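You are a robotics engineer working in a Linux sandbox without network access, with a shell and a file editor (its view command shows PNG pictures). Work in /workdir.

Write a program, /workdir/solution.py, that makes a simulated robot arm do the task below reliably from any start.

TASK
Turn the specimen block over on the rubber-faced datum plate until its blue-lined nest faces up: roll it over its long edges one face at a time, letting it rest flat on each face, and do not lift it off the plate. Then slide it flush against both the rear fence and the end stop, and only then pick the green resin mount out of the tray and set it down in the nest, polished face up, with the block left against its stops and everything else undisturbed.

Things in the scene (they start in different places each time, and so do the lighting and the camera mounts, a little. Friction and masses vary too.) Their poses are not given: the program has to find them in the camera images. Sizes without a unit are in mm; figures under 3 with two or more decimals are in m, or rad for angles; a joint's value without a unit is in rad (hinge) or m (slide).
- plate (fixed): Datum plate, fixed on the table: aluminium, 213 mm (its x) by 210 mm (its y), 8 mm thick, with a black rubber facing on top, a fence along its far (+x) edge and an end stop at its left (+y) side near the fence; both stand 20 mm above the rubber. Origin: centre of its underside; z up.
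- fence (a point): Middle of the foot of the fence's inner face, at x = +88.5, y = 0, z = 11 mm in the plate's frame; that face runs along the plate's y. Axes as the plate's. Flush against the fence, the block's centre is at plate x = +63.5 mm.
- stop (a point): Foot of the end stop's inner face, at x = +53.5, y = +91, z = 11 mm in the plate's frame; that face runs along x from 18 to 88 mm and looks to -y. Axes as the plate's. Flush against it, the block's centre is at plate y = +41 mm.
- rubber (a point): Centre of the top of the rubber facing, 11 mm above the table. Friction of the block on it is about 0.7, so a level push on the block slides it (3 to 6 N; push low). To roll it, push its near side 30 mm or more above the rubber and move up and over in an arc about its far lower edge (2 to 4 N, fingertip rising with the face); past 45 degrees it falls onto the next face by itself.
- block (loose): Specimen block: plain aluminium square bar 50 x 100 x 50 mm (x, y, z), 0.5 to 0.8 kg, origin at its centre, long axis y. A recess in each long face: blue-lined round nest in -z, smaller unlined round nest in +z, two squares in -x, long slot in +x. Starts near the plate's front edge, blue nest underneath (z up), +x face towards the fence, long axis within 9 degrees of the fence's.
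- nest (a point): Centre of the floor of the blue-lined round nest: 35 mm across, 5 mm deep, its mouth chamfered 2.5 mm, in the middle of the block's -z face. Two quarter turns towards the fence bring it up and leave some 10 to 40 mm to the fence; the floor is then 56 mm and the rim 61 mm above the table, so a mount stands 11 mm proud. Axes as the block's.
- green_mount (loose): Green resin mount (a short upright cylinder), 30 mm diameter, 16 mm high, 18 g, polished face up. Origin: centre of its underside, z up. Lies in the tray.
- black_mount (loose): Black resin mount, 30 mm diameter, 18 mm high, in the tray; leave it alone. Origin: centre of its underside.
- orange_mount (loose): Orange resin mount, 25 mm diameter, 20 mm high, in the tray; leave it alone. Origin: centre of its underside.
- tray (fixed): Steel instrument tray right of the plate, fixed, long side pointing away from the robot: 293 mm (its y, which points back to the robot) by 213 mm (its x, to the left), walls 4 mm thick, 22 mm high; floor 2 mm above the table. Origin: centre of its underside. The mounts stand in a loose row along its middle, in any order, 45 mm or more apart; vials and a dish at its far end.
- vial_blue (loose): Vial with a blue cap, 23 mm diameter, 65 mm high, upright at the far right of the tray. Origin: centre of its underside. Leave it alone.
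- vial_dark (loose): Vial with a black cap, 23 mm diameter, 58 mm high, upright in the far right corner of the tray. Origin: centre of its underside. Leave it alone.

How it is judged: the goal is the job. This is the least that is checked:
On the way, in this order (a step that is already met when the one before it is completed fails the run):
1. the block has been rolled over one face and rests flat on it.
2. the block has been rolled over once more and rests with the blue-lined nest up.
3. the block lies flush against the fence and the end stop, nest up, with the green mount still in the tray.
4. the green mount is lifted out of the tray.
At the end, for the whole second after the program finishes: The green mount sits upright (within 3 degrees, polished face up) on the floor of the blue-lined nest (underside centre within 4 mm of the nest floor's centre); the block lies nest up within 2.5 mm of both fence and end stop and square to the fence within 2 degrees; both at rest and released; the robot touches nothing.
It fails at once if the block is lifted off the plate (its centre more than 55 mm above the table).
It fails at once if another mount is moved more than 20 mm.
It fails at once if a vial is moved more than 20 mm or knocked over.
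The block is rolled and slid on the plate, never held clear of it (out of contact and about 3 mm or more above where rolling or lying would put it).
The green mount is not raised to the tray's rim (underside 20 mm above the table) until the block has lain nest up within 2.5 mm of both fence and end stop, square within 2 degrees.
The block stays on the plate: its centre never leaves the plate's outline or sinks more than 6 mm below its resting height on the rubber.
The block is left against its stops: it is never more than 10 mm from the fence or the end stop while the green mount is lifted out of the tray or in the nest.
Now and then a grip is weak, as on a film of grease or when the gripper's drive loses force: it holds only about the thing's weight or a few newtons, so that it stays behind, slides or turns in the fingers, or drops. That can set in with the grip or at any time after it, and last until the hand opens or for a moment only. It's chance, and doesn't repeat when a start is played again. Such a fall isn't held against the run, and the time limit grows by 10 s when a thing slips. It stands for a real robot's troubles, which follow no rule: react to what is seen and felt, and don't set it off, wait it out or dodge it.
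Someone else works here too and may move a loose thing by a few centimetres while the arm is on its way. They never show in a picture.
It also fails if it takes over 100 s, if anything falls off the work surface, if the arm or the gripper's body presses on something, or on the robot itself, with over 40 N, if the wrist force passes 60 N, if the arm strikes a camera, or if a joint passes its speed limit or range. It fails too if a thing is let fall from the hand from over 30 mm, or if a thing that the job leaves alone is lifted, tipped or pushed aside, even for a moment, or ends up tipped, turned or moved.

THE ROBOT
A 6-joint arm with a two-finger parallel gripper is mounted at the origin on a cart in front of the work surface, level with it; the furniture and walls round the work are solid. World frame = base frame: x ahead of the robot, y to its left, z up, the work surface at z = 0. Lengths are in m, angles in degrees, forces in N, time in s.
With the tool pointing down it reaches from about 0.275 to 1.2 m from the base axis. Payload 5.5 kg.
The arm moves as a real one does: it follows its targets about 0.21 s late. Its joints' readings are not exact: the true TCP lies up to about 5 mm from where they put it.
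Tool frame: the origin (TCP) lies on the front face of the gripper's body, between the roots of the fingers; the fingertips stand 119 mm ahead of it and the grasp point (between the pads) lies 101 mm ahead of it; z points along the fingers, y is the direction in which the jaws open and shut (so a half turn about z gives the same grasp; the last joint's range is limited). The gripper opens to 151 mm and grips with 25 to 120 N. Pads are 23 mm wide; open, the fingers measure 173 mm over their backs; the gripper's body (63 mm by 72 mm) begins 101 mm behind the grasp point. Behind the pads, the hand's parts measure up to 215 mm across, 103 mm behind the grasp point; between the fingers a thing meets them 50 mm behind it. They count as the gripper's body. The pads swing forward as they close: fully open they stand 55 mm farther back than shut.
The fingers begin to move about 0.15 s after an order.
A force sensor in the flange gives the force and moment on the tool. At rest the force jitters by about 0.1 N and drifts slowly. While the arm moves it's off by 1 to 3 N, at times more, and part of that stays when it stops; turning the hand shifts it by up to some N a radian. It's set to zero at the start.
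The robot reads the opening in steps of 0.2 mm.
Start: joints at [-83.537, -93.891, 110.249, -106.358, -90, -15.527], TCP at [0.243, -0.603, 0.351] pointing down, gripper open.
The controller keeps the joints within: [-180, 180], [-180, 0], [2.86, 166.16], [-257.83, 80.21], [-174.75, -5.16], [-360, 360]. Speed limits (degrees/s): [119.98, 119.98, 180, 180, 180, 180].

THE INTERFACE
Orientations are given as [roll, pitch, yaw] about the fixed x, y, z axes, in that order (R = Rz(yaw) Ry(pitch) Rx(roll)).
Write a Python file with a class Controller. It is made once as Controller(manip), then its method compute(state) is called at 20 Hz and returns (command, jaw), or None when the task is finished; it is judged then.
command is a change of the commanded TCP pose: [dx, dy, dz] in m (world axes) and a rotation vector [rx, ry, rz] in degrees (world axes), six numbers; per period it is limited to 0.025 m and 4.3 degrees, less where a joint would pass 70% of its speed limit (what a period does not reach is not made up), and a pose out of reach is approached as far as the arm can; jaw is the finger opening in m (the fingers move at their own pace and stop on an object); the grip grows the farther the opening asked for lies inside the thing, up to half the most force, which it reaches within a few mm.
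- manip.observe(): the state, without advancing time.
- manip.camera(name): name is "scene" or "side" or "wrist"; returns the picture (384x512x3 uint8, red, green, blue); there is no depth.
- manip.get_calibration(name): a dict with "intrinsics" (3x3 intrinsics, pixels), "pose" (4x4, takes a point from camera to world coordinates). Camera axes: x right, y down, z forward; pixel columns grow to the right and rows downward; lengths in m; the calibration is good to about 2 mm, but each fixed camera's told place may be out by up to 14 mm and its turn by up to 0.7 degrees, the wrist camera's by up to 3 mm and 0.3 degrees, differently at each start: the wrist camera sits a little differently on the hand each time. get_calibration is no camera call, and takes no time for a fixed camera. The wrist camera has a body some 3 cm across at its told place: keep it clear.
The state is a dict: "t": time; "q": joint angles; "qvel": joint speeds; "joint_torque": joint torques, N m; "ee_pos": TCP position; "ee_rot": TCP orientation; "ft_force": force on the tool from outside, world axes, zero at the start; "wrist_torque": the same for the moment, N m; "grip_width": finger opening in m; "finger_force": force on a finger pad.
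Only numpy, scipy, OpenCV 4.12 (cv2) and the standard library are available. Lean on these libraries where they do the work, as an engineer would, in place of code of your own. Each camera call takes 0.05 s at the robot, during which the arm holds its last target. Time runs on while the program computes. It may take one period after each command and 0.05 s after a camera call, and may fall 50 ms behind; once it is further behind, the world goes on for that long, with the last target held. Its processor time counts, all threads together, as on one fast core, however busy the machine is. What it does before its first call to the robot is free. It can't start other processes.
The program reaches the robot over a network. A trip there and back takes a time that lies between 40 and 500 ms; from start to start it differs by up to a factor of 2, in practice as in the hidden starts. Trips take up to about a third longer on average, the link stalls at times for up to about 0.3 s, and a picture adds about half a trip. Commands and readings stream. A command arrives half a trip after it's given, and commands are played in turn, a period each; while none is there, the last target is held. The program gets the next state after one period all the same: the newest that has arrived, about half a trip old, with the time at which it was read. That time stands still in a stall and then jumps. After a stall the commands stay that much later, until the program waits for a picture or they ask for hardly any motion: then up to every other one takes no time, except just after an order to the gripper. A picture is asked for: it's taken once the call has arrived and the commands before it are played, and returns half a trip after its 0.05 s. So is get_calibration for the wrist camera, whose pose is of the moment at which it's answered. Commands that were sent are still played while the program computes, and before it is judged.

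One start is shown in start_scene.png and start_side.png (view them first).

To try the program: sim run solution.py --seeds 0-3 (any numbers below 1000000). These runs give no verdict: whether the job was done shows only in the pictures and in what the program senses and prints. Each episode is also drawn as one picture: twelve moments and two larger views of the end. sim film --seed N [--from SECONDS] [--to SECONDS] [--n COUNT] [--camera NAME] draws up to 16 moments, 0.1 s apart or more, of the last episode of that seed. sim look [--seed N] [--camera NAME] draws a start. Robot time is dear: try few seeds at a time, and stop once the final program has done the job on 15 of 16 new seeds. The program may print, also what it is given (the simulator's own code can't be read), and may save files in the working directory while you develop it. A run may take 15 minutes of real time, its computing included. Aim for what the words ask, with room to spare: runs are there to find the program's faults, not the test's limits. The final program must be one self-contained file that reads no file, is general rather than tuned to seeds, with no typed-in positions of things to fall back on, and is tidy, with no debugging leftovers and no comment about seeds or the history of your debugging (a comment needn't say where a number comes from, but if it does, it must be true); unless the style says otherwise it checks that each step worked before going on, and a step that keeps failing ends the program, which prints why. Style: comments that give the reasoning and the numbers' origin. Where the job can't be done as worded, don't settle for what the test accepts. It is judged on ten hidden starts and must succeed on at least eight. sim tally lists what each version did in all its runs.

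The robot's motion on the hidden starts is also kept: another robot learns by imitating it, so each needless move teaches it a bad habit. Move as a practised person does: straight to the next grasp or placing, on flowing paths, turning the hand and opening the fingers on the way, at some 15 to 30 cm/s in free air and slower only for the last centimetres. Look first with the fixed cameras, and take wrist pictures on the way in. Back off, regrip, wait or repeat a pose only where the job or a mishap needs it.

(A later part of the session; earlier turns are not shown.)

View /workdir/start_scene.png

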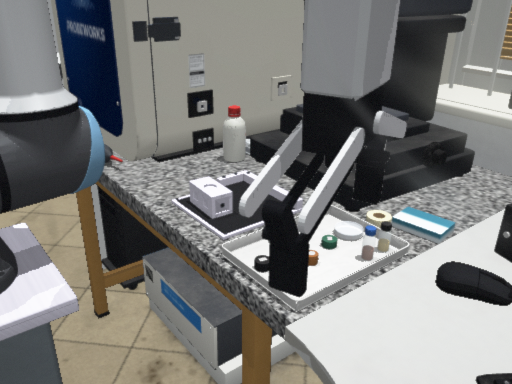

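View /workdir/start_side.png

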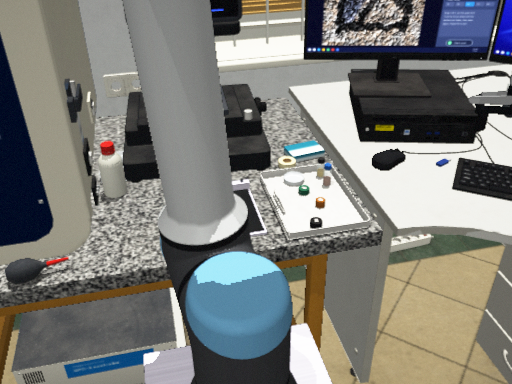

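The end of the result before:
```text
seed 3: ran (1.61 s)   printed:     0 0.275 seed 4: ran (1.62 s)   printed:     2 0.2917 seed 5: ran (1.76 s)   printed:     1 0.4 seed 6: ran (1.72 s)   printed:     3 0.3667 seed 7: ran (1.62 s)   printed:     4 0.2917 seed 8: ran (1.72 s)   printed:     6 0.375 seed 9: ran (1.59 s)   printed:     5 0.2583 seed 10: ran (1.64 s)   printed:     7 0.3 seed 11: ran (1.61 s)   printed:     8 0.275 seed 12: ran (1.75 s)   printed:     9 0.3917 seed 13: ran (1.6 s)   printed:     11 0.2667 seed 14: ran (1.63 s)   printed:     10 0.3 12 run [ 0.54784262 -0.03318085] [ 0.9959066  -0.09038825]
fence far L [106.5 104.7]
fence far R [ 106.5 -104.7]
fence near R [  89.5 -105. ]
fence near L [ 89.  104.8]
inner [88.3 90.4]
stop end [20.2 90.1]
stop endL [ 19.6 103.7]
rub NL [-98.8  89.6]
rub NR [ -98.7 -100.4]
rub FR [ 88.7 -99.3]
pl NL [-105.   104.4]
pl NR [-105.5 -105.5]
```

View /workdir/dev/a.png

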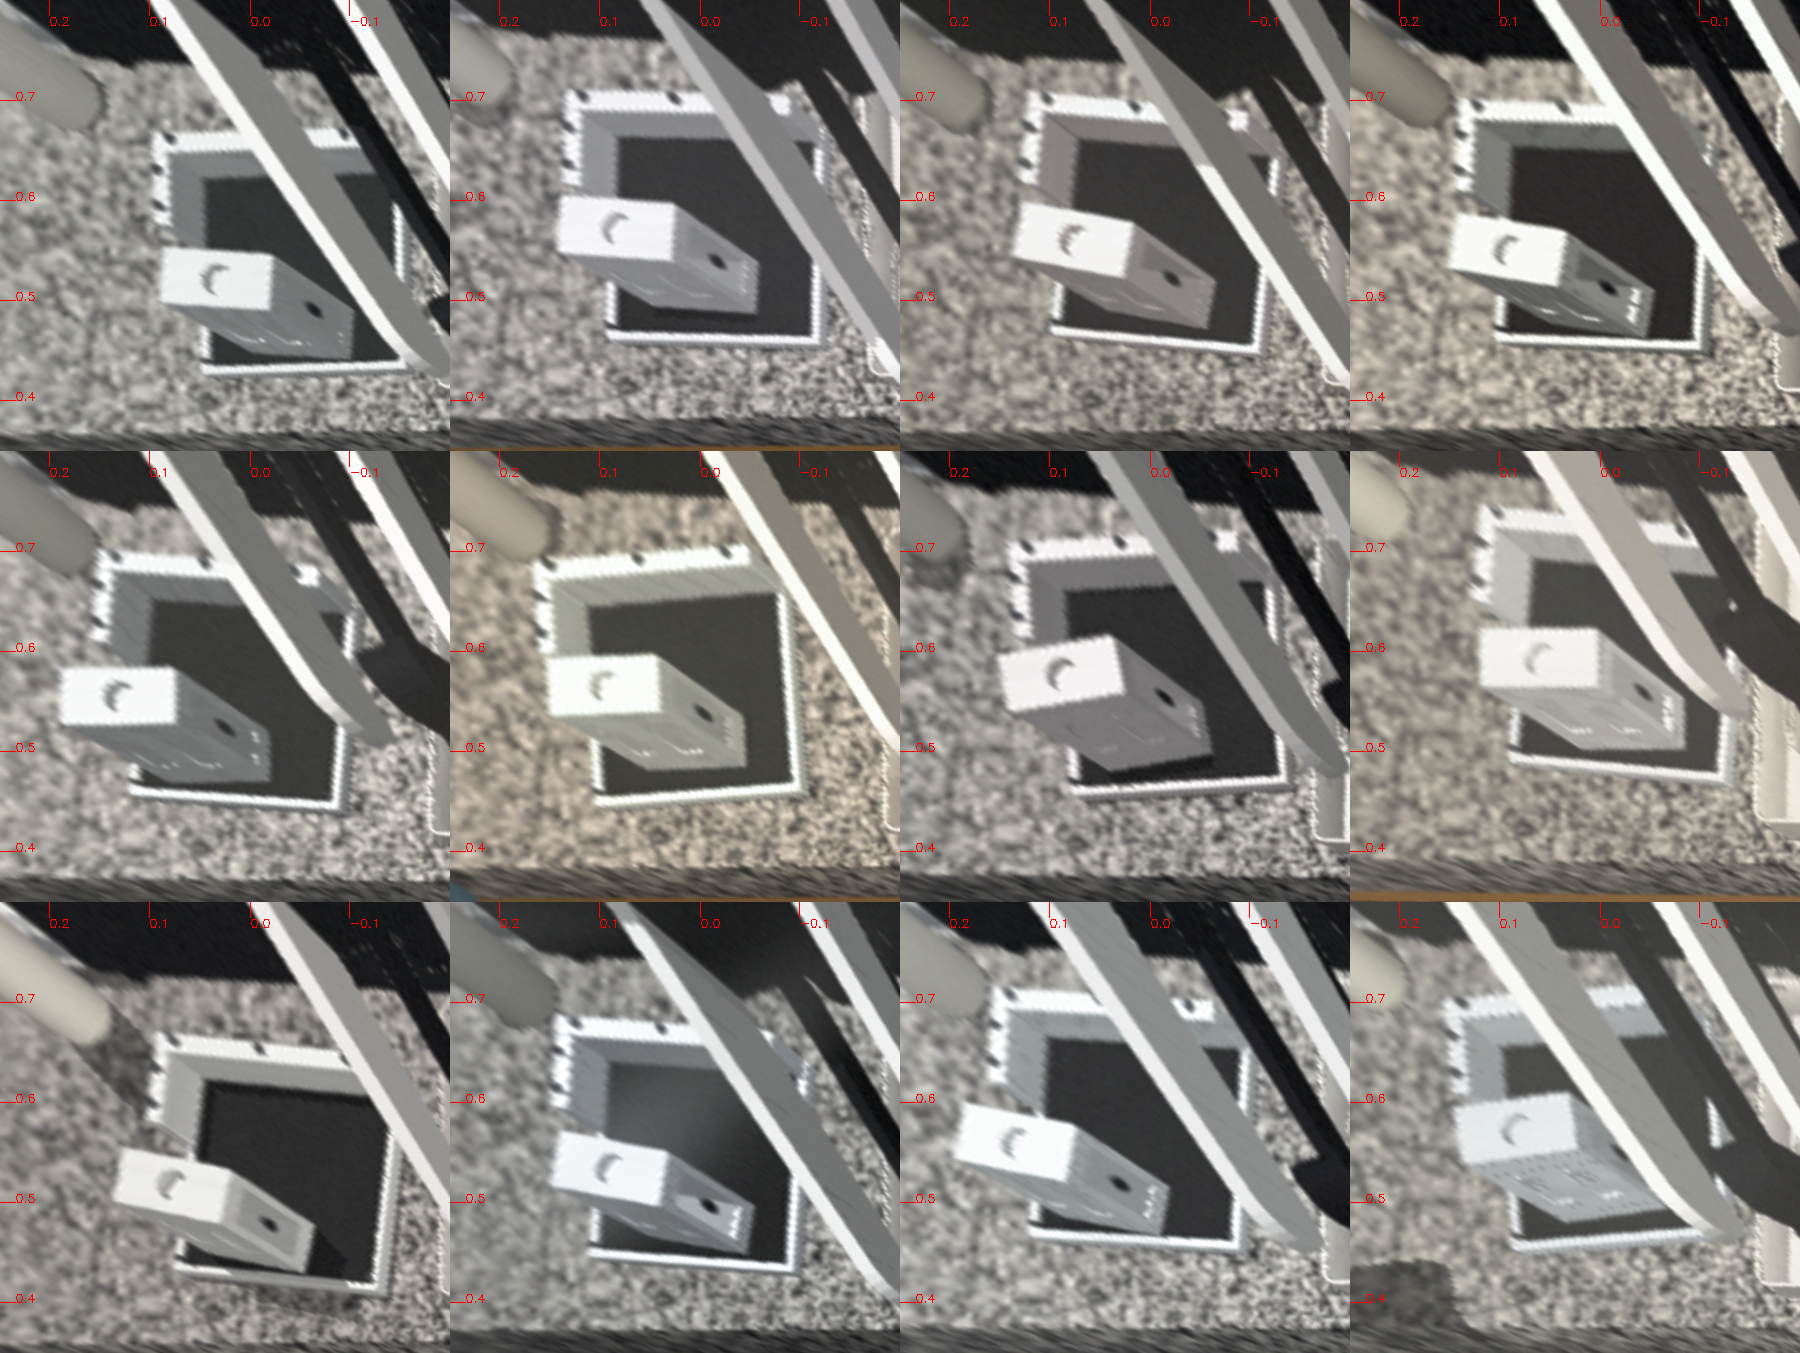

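```bash
cd /workdir; cat > dev/vis.py <<'E'
import cv2
import numpy as np
from scipy import ndimage, optimize
from scipy.spatial.transform import Rotation

cv2.setNumThreads(1)
MM = 1e-3

# Sizes from the task description; heights are above the table.
RUBBER_Z, FENCE_Z, BLOCK_Z, NEST_Z, TRAY_Z = 11 * MM, 31 * MM, 61 * MM, 56 * MM, 2 * MM
FENCE_X, STOP_Y, STOP_X = 88.5 * MM, 91 * MM, 18 * MM
PLATE_X, PLATE_Y = 106.5 * MM, 105 * MM
HALF_W, HALF_L = 25 * MM, 50 * MM
MOUNT_R, MOUNT_H = 15 * MM, 16 * MM
PAD_HALF, FINGER_THICK = 11.5 * MM, 11 * MM
# The rubber's free edges, measured in wrist pictures.
RUBBER_FRONT, RUBBER_RIGHT = -100 * MM, -100 * MM


def finger_length(jaw):
    """TCP to fingertips. Links of 80 mm give the stated 55 mm retreat at full opening."""
    link = 80 * MM
    return 119 * MM - link + np.sqrt(link ** 2 - (jaw / 2) ** 2)


def turn(yaw):
    c, s = np.cos(yaw), np.sin(yaw)
    return np.array([[c, -s, 0], [s, c, 0], [0, 0, 1]])


def to_world(pose, points):
    """Points of a thing whose pose is (x, y, yaw), in the world."""
    return np.asarray(points) @ turn(pose[2]).T + [pose[0], pose[1], 0]


def to_local(pose, points):
    return (np.asarray(points) - [pose[0], pose[1], 0]) @ turn(pose[2])


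def box(xs, ys, zs):
    return np.array([(x, y, z) for x in xs for y in ys for z in zs])


def edge(a, b, z, bright):
    """Samples (x, y, z, nx, ny, 0) of a level edge; the normal points to its brighter side."""
    count = int(np.hypot(*np.subtract(b, a)) / (3 * MM))
    xy = np.linspace(a, b, count + 2)[1:-1]
    return np.c_[xy, np.tile([z, *bright, 0], (count, 1))]


def plate_edges(eye):
    """The outline of the black rubber as seen from `eye` (plate frame)."""
    fence_z = RUBBER_Z if eye[0] < FENCE_X else FENCE_Z
    stop_z = RUBBER_Z if eye[1] < STOP_Y else FENCE_Z
    return np.vstack([
        edge((RUBBER_FRONT, RUBBER_RIGHT), (RUBBER_FRONT, STOP_Y), RUBBER_Z, (-1, 0)),
        edge((RUBBER_FRONT, RUBBER_RIGHT), (FENCE_X, RUBBER_RIGHT), RUBBER_Z, (0, -1)),
        edge((RUBBER_FRONT, STOP_Y), (STOP_X, STOP_Y), RUBBER_Z, (0, 1)),
        edge((STOP_X, STOP_Y), (FENCE_X, STOP_Y), stop_z, (0, 1)),
        edge((FENCE_X, RUBBER_RIGHT), (FENCE_X, STOP_Y), fence_z, (1, 0)),
        edge((PLATE_X, -PLATE_Y), (PLATE_X, PLATE_Y), FENCE_Z, (-1, 0)),
        edge((STOP_X, PLATE_Y), (PLATE_X, PLATE_Y), FENCE_Z, (0, -1))])


def block_edges(eye):
    """The top face's outline, and the foot of each side that faces `eye` (block frame)."""
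    parts = []
    for nx, ny in ((1, 0), (-1, 0), (0, 1), (0, -1)):
        middle = np.array([nx * HALF_W, ny * HALF_L])
        along = np.array([ny * HALF_W, nx * HALF_L])
        faces_eye = (eye[:2] - middle) @ (nx, ny) > 0
        for z in (BLOCK_Z, RUBBER_Z) if faces_eye else (BLOCK_Z,):
            parts.append(edge(middle - along, middle + along, z, (-nx, -ny)))
    return np.vstack(parts)


class View:
    """A picture with its camera's intrinsics and pose, and a mask of what is known to be hidden."""

    def __init__(self, image, intrinsics, pose):
        self.rgb = image.astype(np.float32)
        self.gray = self.rgb.mean(axis=2)
        self.intrinsics, self.axes, self.eye = intrinsics, pose[:3, :3], pose[:3, 3].copy()
        self.clear = np.ones(self.gray.shape, np.uint8)

    def project(self, points):
        rays = (points - self.eye) @ self.axes @ self.intrinsics.T
        return rays[..., :2] / rays[..., 2:]

    def on_level(self, pixel, z):
        ray = self.axes @ np.linalg.solve(self.intrinsics, [*pixel, 1])
        return self.eye + ray * (z - self.eye[2]) / ray[2]

    def outline(self, points):
        """Mask of the convex body with these corners."""
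        mask = np.zeros_like(self.clear)
        cv2.fillConvexPoly(mask, cv2.convexHull(self.project(points).round().astype(np.int32)), 1)
        return mask

    def without(self, points, margin=4):
        """The clear mask less a convex body and a margin (pixels) round it."""
        return self.clear & (1 - cv2.dilate(self.outline(points), np.ones((2 * margin + 1,) * 2)))


def sample(channel, pixels):
    pixels = pixels.astype(np.float32)
    return cv2.remap(channel, pixels[..., 0], pixels[..., 1], cv2.INTER_LINEAR)


def search(view, edges_of, centre, span, yaws, step):
    """Best pose (x, y, yaw) of an edge model within `span` of `centre`, and its score (0 to 1).

    The picture is rectified onto each level of the model and the direction of its gradient is
    correlated with the model's. The gradient saturates, so that shade counts as much as light and
    the granite's speckle averages out.
    """
    edges = edges_of(to_local((*centre, np.mean(yaws)), view.eye))
    half = int(np.hypot(edges[:, 0], edges[:, 1]).max() / step) + 2
    reach = int(span / step)
    ticks = np.arange(-reach - half, reach + half + 1) * step
    x, y = np.meshgrid(centre[0] + ticks, centre[1] + ticks, indexing="ij")
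    fields = {}
    for z in np.unique(edges[:, 2]):
        pixels = view.project(np.dstack([x, y, np.full_like(x, z)]))
        level = cv2.GaussianBlur(np.log(sample(view.gray, pixels) + 20), (0, 0), 1.0)
        slope = np.dstack(np.gradient(level))
        clear = cv2.erode(sample(view.clear, pixels), np.ones((5, 5)))
        fields[z] = slope * clear[..., None] / (np.linalg.norm(slope, axis=2, keepdims=True) + 0.05)
    best_score, best_pose = -1, None
    for yaw in yaws:
        cells = np.round(edges[:, :3] @ turn(yaw).T / step).astype(int)[:, :2] + half
        normals = (edges[:, 3:] @ turn(yaw).T)[:, :2]
        score = 0
        for z, field in fields.items():
            kernel = np.zeros((2 * half + 1, 2 * half + 1, 2), np.float32)
            here = edges[:, 2] == z
            np.add.at(kernel, tuple(cells[here].T), normals[here] / len(edges))
            score = score + cv2.matchTemplate(field, kernel, cv2.TM_CCORR)
        i, j = np.unravel_index(score.argmax(), score.shape)
        if score[i, j] > best_score:
            best_score = score[i, j]
            best_pose = np.array([x[i + half, 0], y[0, j + half], yaw])
    return best_pose, best_score


def refine(view, edges_of, pose, clear, channel=None, contrast=6, free_height=False):
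    """Fit an edge model to a fraction of a pixel.

    Returns the pose, the height at which the model's origin appears, and the share of the
    unhidden edge samples that were found within a pixel of the fit.
    """
    channel = view.gray if channel is None else channel
    start = fit = np.array([*pose, 0.0])
    # A weak pull to the start holds whatever the visible edges leave open.
    pull = np.array([1 / (5 * MM), 1 / (5 * MM), 1 / 0.05, 1 / (3 * MM) if free_height else 1e6])
    share = 0.0
    for radius in (6, 4, 2):
        edges = edges_of(to_local(fit, view.eye))

        def pixels_at(p, points):
            return view.project(to_world(p, points) + [0, 0, p[3]])

        pixels = pixels_at(fit, edges[:, :3])
        tangent = pixels_at(fit, edges[:, :3] + MM * np.cross(edges[:, 3:], (0, 0, 1))) - pixels
        normal = tangent[:, ::-1] * (1, -1) / np.linalg.norm(tangent, axis=1, keepdims=True)
        normal *= np.sign(np.sum(normal * (pixels_at(fit, edges[:, :3] + MM * edges[:, 3:]) - pixels),
                                 axis=1, keepdims=True))
        offsets = np.arange(-radius - 1, radius + 1.01, 0.5)
        probes = pixels[:, None] + offsets[:, None] * normal[:, None]
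        unhidden = sample(clear, probes).all(axis=1)
        slope = 2 * ndimage.gaussian_filter1d(sample(channel, probes), 1.4, axis=1, order=1)
        peaks = (slope[:, 1:-1] >= slope[:, :-2]) & (slope[:, 1:-1] > slope[:, 2:])
        merit = np.sqrt(slope[:, 1:-1].clip(0)) * np.exp(-(offsets[1:-1] / radius) ** 2) * peaks
        index = merit.argmax(axis=1) + 1
        before, top, after = (slope[np.arange(len(slope)), index + k] for k in (-1, 0, 1))
        found = unhidden & (merit.max(axis=1) > np.sqrt(contrast) / np.e) & (top > contrast)
        if found.sum() < 10:
            return fit[:3], fit[3], 0.0
        shift = offsets[index] + 0.25 * (after - before) / np.maximum(2 * top - before - after, 1e-6)
        seen = (pixels + shift[:, None] * normal)[found]

        def residuals(p):
            across = np.sum((pixels_at(p, edges[found, :3]) - seen) * normal[found], axis=1)
            return np.r_[across, (p - start) * pull]

        result = optimize.least_squares(residuals, fit, loss="cauchy", f_scale=radius / 4,
                                        x_scale=[MM, MM, 0.01, MM], xtol=1e-5, ftol=1e-4)
        fit = result.x
        share = np.sum(np.abs(result.fun[:-4]) < 1) / unhidden.sum()
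    return fit[:3], fit[3], share


def block_corners(pose):
    return to_world(pose, box((-HALF_W, HALF_W), (-HALF_L, HALF_L), (RUBBER_Z, BLOCK_Z)))
E
cd dev; cat > t1.py <<'E'
from vis import *
import pickle,glob,time
def draw(v,items,f=3):
    im=cv2.resize(v.rgb[...,::-1].astype('u1'),None,fx=f,fy=f,interpolation=cv2.INTER_CUBIC)
    for fn,p,dz,c in items:
        for u in v.project(to_world(p,fn(to_local(p,v.eye))[:,:3])+[0,0,dz]):
            cv2.circle(im,tuple(((u+.5)*f-.5).round().astype(int)),1,c,-1)
    return im
if __name__=='__main__':
  np.set_printoptions(precision=4,suppress=True)
  out=[]
  for f in sorted(glob.glob('s_*')):
    d=pickle.load(open(f,'rb')); im,c=d['scene']; v=View(im,c['intrinsics'],c['pose'])
    t=time.time()
    p,s=search(v,plate_edges,(.6,0),.3,np.radians(np.arange(-15,16,3)),.004)
    b,sb=search(v,block_edges,p[:2],.09,p[2]+np.radians(np.arange(-15,16,3)),.003)
    print(p,s,to_local(p,[*b[:2],0]),np.degrees(b[2]-p[2]),sb,time.time()-t)
    out.append(draw(v,[(plate_edges,p,0,(0,0,255)),(block_edges,b,0,(0,255,0))])[420:780,420:870])
  cv2.imwrite('a.png',np.vstack([np.hstack(out[i:i+4]) for i in (0,4,8)]))
  P,L=pickle.load(open('q0.pk','rb'))
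  out=[]
  for d in P[1:4]:
    im,c=d['wrist']; v=View(im,c['intrinsics'],c['pose']); t=time.time()
    p,s=search(v,plate_edges,(.55,0),.05,np.radians(np.arange(-9,10,3)),.003)
    b,sb=search(v,block_edges,p[:2],.09,p[2]+np.radians(np.arange(-30,31,3)),.002)
    p,dz,sh=refine(v,plate_edges,p,v.without(block_corners(b)),free_height=True)
    b,dzb,shb=refine(v,block_edges,b,v.clear,free_height=True)
    print(p,s,dz,sh,b,sb,dzb,shb,time.time()-t)
    out.append(draw(v,[(plate_edges,p,dz,(0,0,255)),(block_edges,b,dzb,(0,255,0))])[:800,550:1400])
  cv2.imwrite('b.png',np.hstack(out[:2]))
E
python3 t1.py
```

View /workdir/dev/a.png

View /workdir/dev/b.png

```text
[ 0.536  -0.044   0.0524] 0.4769566 [-0.0664 -0.0055  0.    ] -3.0000000000000004 0.70073164 0.12000560760498047
[ 0.572 -0.008  0.   ] 0.53930855 [-0.054  0.003  0.   ] -3.0000000000000004 0.74492794 0.11078858375549316
[ 0.568  -0.008  -0.1047] 0.5384717 [-0.0623 -0.0096  0.    ] -6.000000000000001 0.76677537 0.10965514183044434
[ 0.564   0.004  -0.0524] 0.5027202 [-0.0658 -0.0065  0.    ] -3.0000000000000004 0.6609776 0.10447835922241211
[ 0.556   0.012  -0.0524] 0.48916763 [-0.0639  0.0147  0.    ] 3.0000000000000004 0.7261406 0.10845136642456055
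[0.564  0.016  0.1047] 0.6944491 [-0.0579 -0.006   0.    ] -3.0000000000000004 0.7435857 0.10881757736206055
[ 0.576  -0.016   0.0524] 0.4481606 [-0.0593  0.0151  0.    ] 9.0 0.7448804 0.11350584030151367
[ 0.592  -0.02   -0.1047] 0.45660347 [-0.0614 -0.0185  0.    ] 6.000000000000001 0.6853454 0.10716986656188965
[ 0.528  -0.032  -0.1047] 0.6610073 [-0.0648  0.0143  0.    ] -6.000000000000001 0.7281477 0.1092827320098877
[ 0.548   0.008  -0.0524] 0.5417116 [-0.0654 -0.0124  0.    ] -6.0 0.75369924 0.10559654235839844
[ 0.568   0.016  -0.0524] 0.5112044 [-0.0669  0.0145  0.    ] -6.0 0.6670883 0.10649609565734863
[ 0.572  -0.004   0.1047] 0.37698478 [-0.0606 -0.0027  0.    ] 2.9999999999999996 0.62309694 0.10335469245910645
[ 0.5508 -0.0337 -0.0896] 0.54377353 -0.0024103965500158232 0.8247863247863247 [ 0.4891 -0.0222 -0.2191] 0.7495277 0.005545629625012509 0.8639455782312925 0.1325666904449463
[ 0.5183 -0.0307 -0.0894] 0.26895127 -0.0027649002055658936 0.6243386243386243 [ 0.4891 -0.0219 -0.215 ] 0.83240163 0.0039729958547244934 0.7278911564625851 0.12973523139953613
[ 0.5487 -0.0334 -0.0884] 0.69042873 -0.0018097296378945186 0.8223684210526315 [ 0.4895 -0.0222 -0.2196] 0.46723711 0.003545052504703857 0.5578231292517006 0.12828588485717773
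```

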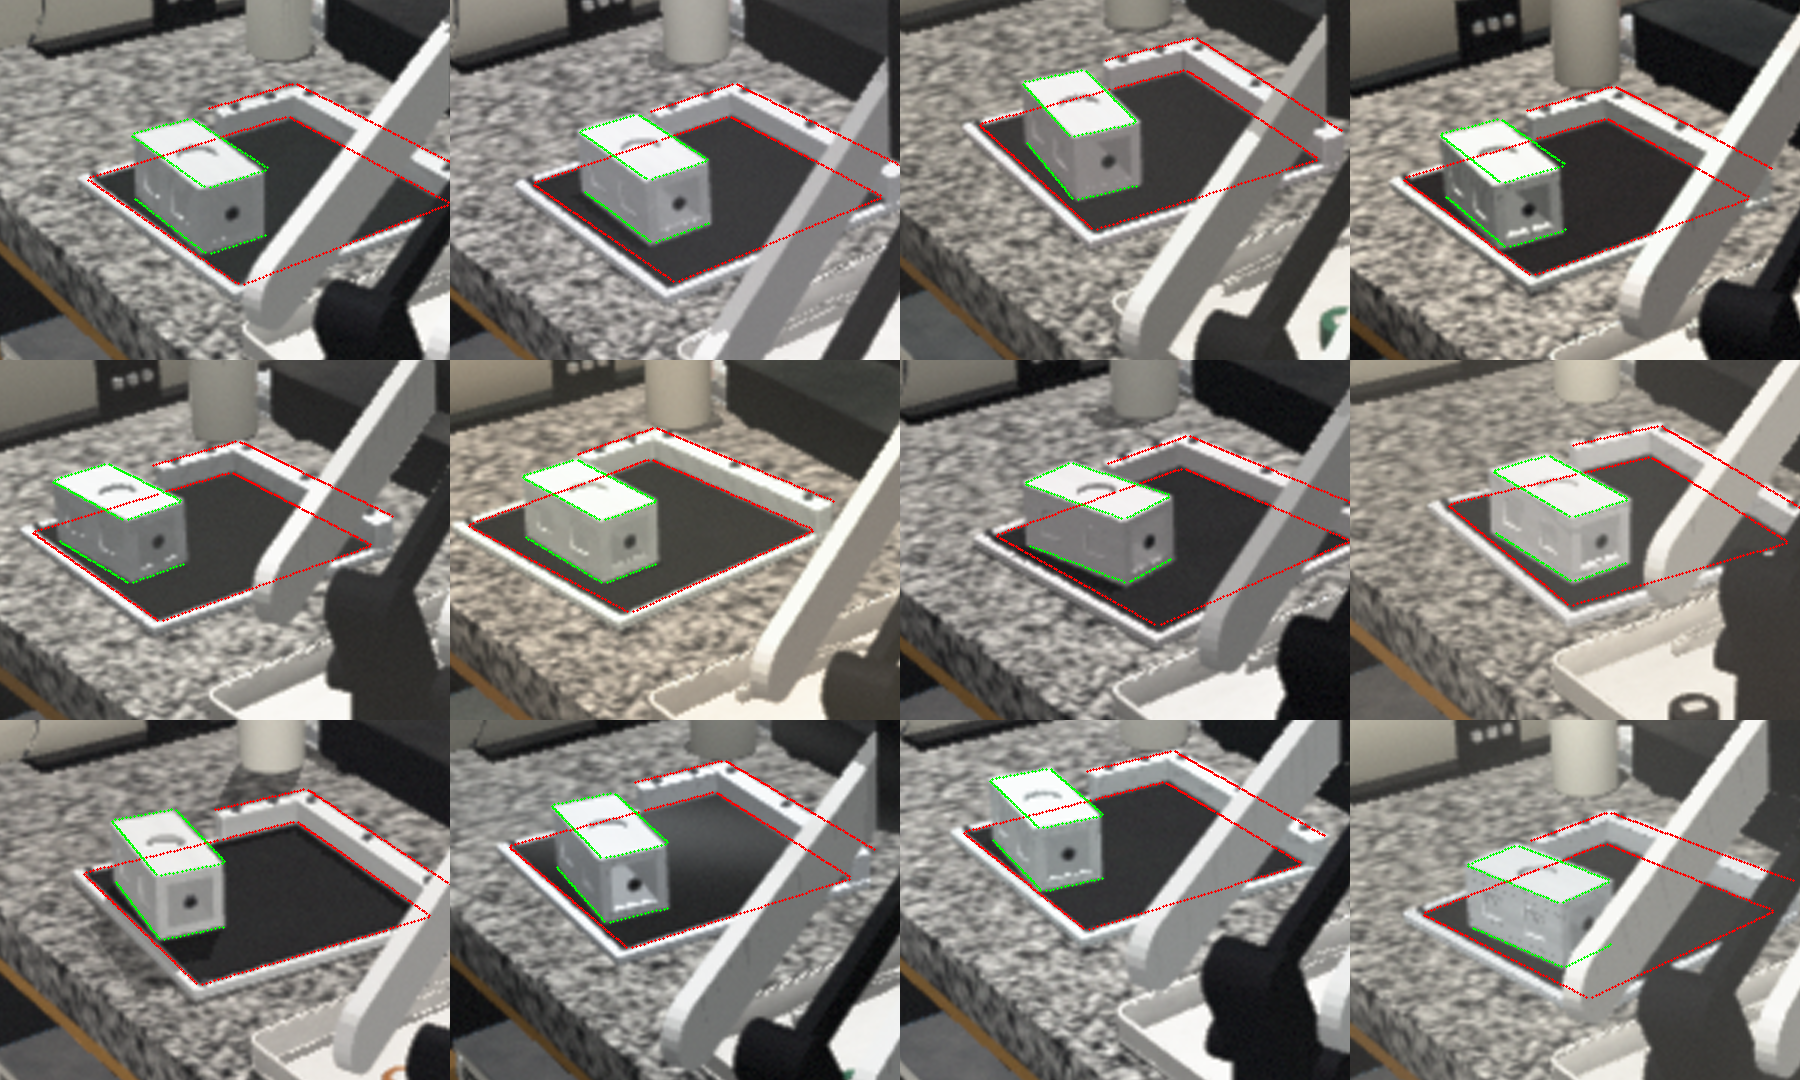

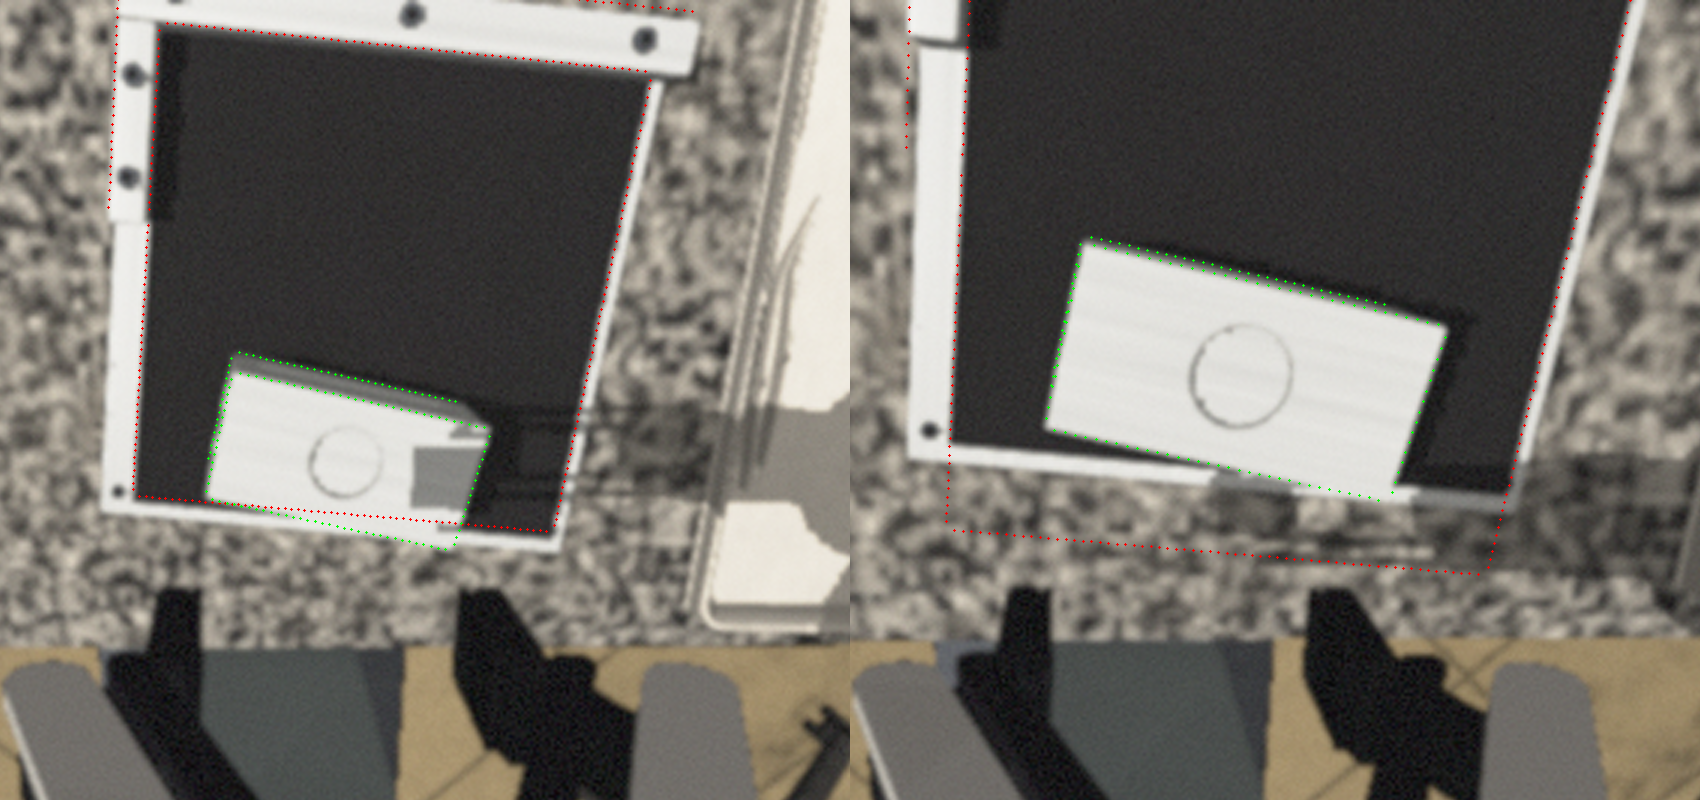

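```bash
cd /workdir/dev; cat > t2.py <<'E'
from vis import *
import pickle
np.set_printoptions(precision=4,suppress=True,linewidth=160)
P,L=pickle.load(open('q0.pk','rb'))
im=P[2]['wrist'][0].mean(2)
print(im[20:26,222:240].round()); print(im[120:124,372:388].round()); print(im[85:100,330].round())
for g in (1,1.5,2.2):
  for d in P[1:4]:
    im,c=d['wrist']; v=View(im,c['intrinsics'],c['pose'])
    ch=(255*(v.rgb/255)**g).mean(2)
    b=np.array([ 0.4891,-0.0222,-0.2191]);p=np.array([ 0.549,-0.0334,-0.0884])
    p,dz,sh=refine(v,plate_edges,p,v.without(block_corners(b)),ch,3,free_height=True)
    b,dzb,shb=refine(v,block_edges,b,v.clear,ch,3,free_height=True)
    print(g,p,round(dz,4),round(sh,2),b,round(dzb,4),round(shb,2))
E
python3 t2.py
```

```text
[[143.  74.  42.  45.  45.  49.  45.  50.  48.  47.  49.  44.  47.  43.  48.  45.  42.  47.]
 [143.  71.  46.  46.  42.  41.  45.  46.  46.  42.  43.  45.  48.  48.  47.  43.  47.  51.]
 [138.  71.  43.  44.  49.  52.  44.  45.  44.  43.  46.  44.  49.  50.  41.  49.  46.  42.]
 [135.  66.  45.  47.  45.  47.  46.  42.  46.  52.  46.  46.  47.  46.  42.  48.  49.  44.]
 [136.  67.  40.  44.  48.  47.  45.  49.  45.  46.  43.  41.  44.  45.  50.  43.  44.  46.]
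 [137.  66.  44.  44.  44.  45.  45.  46.  49.  46.  52.  46.  45.  46.  47.  45.  47.  45.]]
[[225. 226. 226. 228. 225. 214. 164.  95.  44.  33.  32.  31.  39.  40.  43.  46.]
 [223. 224. 224. 224. 219. 187. 130.  72.  31.  29.  20.  30.  23.  35.  41.  51.]
 [223. 222. 223. 223. 213. 169. 106.  51.  23.  30.  34.  35.  33.  42.  45.  45.]
 [224. 223. 223. 220. 203. 152.  88.  39.  18.  32.  24.  28.  32.  37.  43.  47.]]
[ 47.  44.  46.  48.  38.  33.  30.  34.  38.  69. 104. 138. 183. 216. 226.]
1 [ 0.5508 -0.0337 -0.0896] -0.0024 0.83 [ 0.4891 -0.0221 -0.2191] 0.0057 0.86
1 [ 0.548  -0.0335 -0.0922] -0.0029 0.95 [ 0.4891 -0.0219 -0.2152] 0.004 0.73
1 [ 0.5487 -0.0334 -0.0883] -0.0018 0.82 [ 0.4895 -0.0222 -0.2205] 0.0035 0.61
1.5 [ 0.5509 -0.0338 -0.0899] -0.0019 0.81 [ 0.4886 -0.0223 -0.2193] 0.0037 0.85
1.5 [ 0.548  -0.0334 -0.0923] -0.0021 0.98 [ 0.4888 -0.0221 -0.2166] 0.0025 0.73
1.5 [ 0.5484 -0.0333 -0.0899] -0.0012 0.69 [ 0.4887 -0.0224 -0.2207] 0.0021 0.56
2.2 [ 0.551  -0.0339 -0.0908] -0.0012 0.81 [ 0.4879 -0.0226 -0.2197] 0.0011 0.85
2.2 [ 0.5479 -0.0333 -0.0924] -0.0013 0.98 [ 0.4885 -0.0224 -0.2179] 0.001 0.73
2.2 [ 0.5482 -0.0333 -0.0908] -0.0007 0.7 [ 0.4879 -0.0226 -0.2213] 0.0006 0.56
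```

```bash
cd /workdir/dev; python3 - <<'E'
s=open('vis.py').read()
s=s.replace("""        self.gray = self.rgb.mean(axis=2)
""","""        self.gray = self.rgb.mean(axis=2)
        # Blur mixes light linearly; in the gamma-coded picture bright things look too large.
        self.linear = 255 * (self.rgb / 255) ** 2.2
        self.light = self.linear.mean(axis=2)
""").replace("view.gray if channel is None","view.light if channel is None").replace("contrast=6","contrast=2.5")
open('vis.py','w').write(s)
E
cat > ctl.py <<'E'


def plate_front_edges(eye):
    edges = plate_edges(eye)
    return edges[edges[:, 0] < 0]


def tinted(view, k):
    """How far colour channel k stands above the other two, whatever the brightness."""
    own = view.rgb[..., k]
    return (own - np.delete(view.rgb, k, axis=2).max(axis=2)) / (own + 25)


class Failure(Exception):
    pass


PERIOD = 0.05
FAST, NEAR, PUSH = 0.28, 0.10, 0.06
TURN_RATE = np.radians(60)
PUSH_JAW = 64 * MM


class Controller:
    def __init__(self, manip):
        self.manip = manip
        self.state = manip.observe()
        self.target = self.tcp()
        self.jaw = self.state["grip_width"]
        self.z_bias = 0.0
        self.steps = self.job()

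    def compute(self, state):
        self.state = state
        try:
            return next(self.steps, None)
        except Failure as failure:
            print(f"Stopped: {failure}")
            return None

    def tcp(self):
        return np.array([*self.state["ee_pos"], np.radians(self.state["ee_rot"][2])])

    def tool_pose(self):
        pose = np.eye(4)
        pose[:3, :3] = Rotation.from_euler("xyz", self.state["ee_rot"], degrees=True).as_matrix()
        pose[:3, 3] = self.state["ee_pos"]
        return pose

    def tips_at(self, frame, x, y, z, jaw=None):
        """TCP pose that puts the middle of the fingertips at a point of `frame`, square to it."""
        length = finger_length(self.jaw if jaw is None else jaw)
        return np.array([*to_world(frame, (x, y, z + length + self.z_bias)), frame[2]])

    def order(self, pose):
        change, self.target = pose - self.target, pose
        return np.array([*change[:3], 0, 0, np.degrees(change[3])]), self.jaw

    def glide(self, *legs, blend=0.3):
        poses, times = [self.target], [0.0]
        for pose, speed in legs:
            change = pose - poses[-1]
            times.append(times[-1] + max(np.linalg.norm(change[:3]) / speed, abs(change[3]) / TURN_RATE, 1e-3))
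            poses.append(pose)
        window = np.hanning(round(blend / PERIOD) + 2)[1:-1]
        clock = np.arange(2 - len(window), times[-1] / PERIOD + len(window)) * PERIOD
        path = [np.convolve(np.interp(clock, times, axis), window / window.sum(), "valid")
                for axis in np.transpose(poses)]
        for pose in np.transpose(path):
            yield self.order(pose)

    def hold(self, seconds):
        for _ in range(round(seconds / PERIOD)):
            yield self.order(self.target)

    def settle(self, within=1.5 * MM):
        for _ in range(40):
            if np.linalg.norm((self.target - self.tcp())[:3]) < within:
                return
            yield self.order(self.target)
        raise Failure("the arm does not reach its target")

    def press(self, direction, reach, force, rest, speed=4 * MM):
        start = self.target
        step = np.array([*direction, 0.0])
        for _ in range(int(3 * reach / speed / PERIOD)):
            if (rest - self.state["ft_force"]) @ direction > force:
                return True
            if (self.tcp() - start) @ step > reach:
                break
            lead = (self.target - self.tcp()) @ step
            yield self.order(self.target + step * (speed * PERIOD if lead < 0.4 * speed else 0))
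        return False

    def fixed_view(self, name):
        calibration = self.manip.get_calibration(name)
        return View(self.manip.camera(name), calibration["intrinsics"], calibration["pose"])

    def wrist_view(self):
        yield from self.settle()
        image = self.manip.camera("wrist")
        self.state = self.manip.observe()
        tool = self.tool_pose()
        tool[2, 3] -= self.z_bias
        view = View(image, self.wrist_intrinsics, tool @ self.wrist_mount)
        gap, tip = self.state["grip_width"] / 2, finger_length(self.state["grip_width"])
        for side in (-1, 1):
            pad = box((-PAD_HALF, PAD_HALF), side * np.array([gap, gap + FINGER_THICK]), (tip, tip - 45 * MM))
            links = np.vstack([box((-21 * MM, 21 * MM), side * np.array([gap, gap + 36 * MM]), [tip - 40 * MM]),
                               box((-21 * MM, 21 * MM), side * np.array([0, 38 * MM]), [0])])
            for part in (pad, links):
                view.clear = view.without(part @ tool[:3, :3].T + tool[:3, 3])
        return view

    def survey(self):
        view = self.fixed_view("scene")
        yaws = np.radians(np.arange(-15, 16, 3))
        self.plate, s1 = search(view, plate_edges, (0.6, 0.0), 0.3, yaws, 4 * MM)
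        self.block, s2 = search(view, block_edges, self.plate[:2], 0.09, self.plate[2] + yaws, 3 * MM)
        self.plate_in_scene = self.plate
        print('survey', self.plate, self.block, s1, s2)
        calibration = self.manip.get_calibration("wrist")
        self.wrist_intrinsics = calibration["intrinsics"]
        self.wrist_mount = np.linalg.inv(self.tool_pose()) @ calibration["pose"]

    def look_at_block(self, first=False):
        view = yield from self.wrist_view()
        yaws = self.block[2] + np.radians(np.arange(-21, 22, 3))
        block, s = search(view, block_edges, self.block[:2], 0.07, yaws, 2 * MM)
        if first:
            clear, view.clear = view.clear, view.without(block_corners(block))
            self.plate, sp = search(view, plate_front_edges, self.plate[:2], 0.045, self.plate[2] + np.radians(np.arange(-6, 7, 2)), 2 * MM)
            view.clear = clear
        self.plate, rise, shp = refine(view, plate_edges, self.plate, view.without(block_corners(block)), free_height=True)
        self.z_bias += rise
        view.eye[2] -= rise
        self.block, _, shb = refine(view, block_edges, block, view.clear)
        print('look', round(self.state['t'], 2), self.plate, 'zb %.4f' % self.z_bias, round(shp, 2), 'blk', to_local(self.plate, [*self.block[:2], 0])[:2], np.degrees(self.block[2] - self.plate[2]).round(2), round(s, 2), round(shb, 2))
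        return view

    def roll(self):
        block, face = self.block, -HALF_W - PAD_HALF
        legs = []
        over = self.tips_at(block, face - 9 * MM, 0, BLOCK_Z + 10 * MM)
        if self.target[2] > over[2] + 5 * MM:
            legs.append((over, NEAR))
        legs += [(self.tips_at(block, face - 9 * MM, 0, RUBBER_Z + 33 * MM), NEAR),
                 (self.tips_at(block, face - MM, 0, RUBBER_Z + 33 * MM), PUSH)]
        for tilt, height in zip(np.radians(np.linspace(0, 54, 10)), np.linspace(34 * MM, 39 * MM, 10)):
            x = HALF_W - 2 * HALF_W * np.cos(tilt) + height * np.sin(tilt)
            z = 2 * HALF_W * np.sin(tilt) + height * np.cos(tilt)
            legs.append((self.tips_at(block, x - PAD_HALF, 0, RUBBER_Z + z), PUSH))
        yield from self.glide(*legs)
        yield from self.hold(0.15)
        self.block = np.array([*to_world(block, (2 * HALF_W, 0, 0))[:2], block[2]])
        yield from self.glide((self.tips_at(self.block, face - 9 * MM, 0, BLOCK_Z + 12 * MM), PUSH))

    def job(self):
        self.survey()
        self.jaw = PUSH_JAW
        face = -HALF_W - PAD_HALF
        yield from self.glide((self.tips_at(self.block, face - 9 * MM, 0, BLOCK_Z + 30 * MM), FAST), blend=0.8)
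        yield from self.look_at_block(True)
        for _ in range(2):
            yield from self.roll()
            yield from self.look_at_block()
        rest = self.state["ft_force"]
        plate = self.plate
        y = to_local(plate, [*self.block[:2], 0])[1]
        z = RUBBER_Z + 16 * MM
        yield from self.glide((self.tips_at(self.block, face - 9 * MM, 0, z), NEAR),
                              (self.tips_at(plate, FENCE_X - HALF_W + face - 6 * MM, y, z), 0.04))
        ok = yield from self.press(turn(plate[2])[:, 0], 12 * MM, 11, rest)
        print('fence', ok, self.state['t'], to_local(plate, self.tcp()[:3]))
        x = to_local(plate, self.tcp()[:3])[0]
        yield from self.glide((self.tips_at(plate, x - 8 * MM, y, z), PUSH))
        self.block = np.array([*to_world(plate, (FENCE_X - HALF_W, y, 0))[:2], plate[2]])
        yield from self.look_at_block()
        self.jaw = 0.0
        end = -HALF_L - FINGER_THICK
        z = RUBBER_Z + 18 * MM
        yield from self.glide((self.tips_at(plate, x - 8 * MM, y + end - 12 * MM, z), NEAR),
                              (self.tips_at(plate, FENCE_X - HALF_W - 2 * MM, y + end - 12 * MM, z), NEAR),
                              (self.tips_at(plate, FENCE_X - HALF_W - 2 * MM, STOP_Y - HALF_L + end - 6 * MM, z), 0.04))
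        ok = yield from self.press(turn(plate[2])[:, 1], 12 * MM, 11, rest)
        print('stop', ok, self.state['t'], to_local(plate, self.tcp()[:3]))
        self.block = np.array([*to_world(plate, (FENCE_X - HALF_W, STOP_Y - HALF_L, 0))[:2], plate[2]])
        yield from self.glide((self.tips_at(self.block, -2 * MM, end - 12 * MM, z), PUSH),
                              (self.tips_at(self.block, -2 * MM, end - 25 * MM, BLOCK_Z + 20 * MM), NEAR))
        yield from self.look_at_block()
        view = self.fixed_view("scene")
        g = cv2.GaussianBlur(tinted(view, 1), (0, 0), 2)
        g[:190] = 0
        r, c = np.unravel_index(g.argmax(), g.shape)
        m = view.on_level((c, r), 0.011)[:2] + self.plate[:2] - self.plate_in_scene[:2]
        print('green', m, g.max())
        self.jaw = 0.046
        yield from self.glide((self.tips_at((*m, plate[2]), -0.01, 0, 0.08), FAST), blend=0.6)
        yield from self.wrist_view()
E
cat > hook.py <<'E'


# ---- development recorder ----
import pickle, os
np.set_printoptions(precision=4, suppress=True, linewidth=160)
_C = Controller
_V = View
_views = []
class View(_V):
    def __init__(s, image, K, T):
        super().__init__(image, K, T); s.raw = (image, K, T.copy()); _views.append(s)
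class Controller(_C):
    def __init__(s, m):
        s._log = []; s._vt = []
        super().__init__(m)
    def compute(s, st):
        r = super().compute(st)
        while len(s._vt) < len(_views): s._vt.append((s.state, getattr(s,'plate',None), getattr(s,'block',None)))
        s._log.append((st, s.target.copy(), s.jaw))
        if r is None or len(s._log) % 200 == 0 and os.environ.get('X'):
            tag = '%05d' % (abs(_views[0].raw[2][0, 3] * 1e6) % 1e5)
            print('rec', tag)
            pickle.dump(([(v.raw, v.clear, v.eye, *x) for v, x in zip(_views, s._vt)], s._log), open(f'/workdir/dev/rec/{tag}.pk', 'wb'))
        return r
E
mkdir -p rec; cat vis.py ctl.py hook.py > try.py; cd ..; sim run dev/try.py --seeds 2
```

```text
seed 2: ran (22.32 s, 0.45 s of it while the program computed)
  peaks (forces smoothed over 0.04 s; joint_speed as a share of its limit): {'wrist_N': 14.94, 'joint_speed': 0.31}
  printed:
    survey [ 0.548  -0.024  -0.1047] [ 0.488  -0.012  -0.2094] 0.46269646 0.7544559
    look 3.77 [ 0.5478 -0.0323 -0.0926] zb -0.0015 0.99 blk [-0.0605  0.0054] -7.13 0.76 0.79
    look 6.87 [ 0.5478 -0.0325 -0.0933] zb -0.0009 1.0 blk [-0.0115 -0.0009] -7.07 0.85 0.92
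    look 9.7 [ 0.5478 -0.0324 -0.0917] zb -0.0012 0.99 blk [ 0.0381 -0.0072] -7.25 0.86 0.87
    fence True 11.275 [ 0.0165 -0.0064  0.1379]
    look 12.13 [ 0.548  -0.0326 -0.0922] zb -0.0008 0.74 blk [ 0.0543 -0.007 ] -0.31 0.7 0.82
    stop True 17.3583 [ 0.0617 -0.0198  0.1475]
    look 18.87 [ 0.5478 -0.0326 -0.0911] zb -0.0001 0.99 blk [0.0534 0.0409] 1.08 0.63 0.94
    green [ 0.4962 -0.3023] 0.14819537
    rec 04641
seed 2 drawn, picture: /workdir/pics/film_16_2.png
1 run
```

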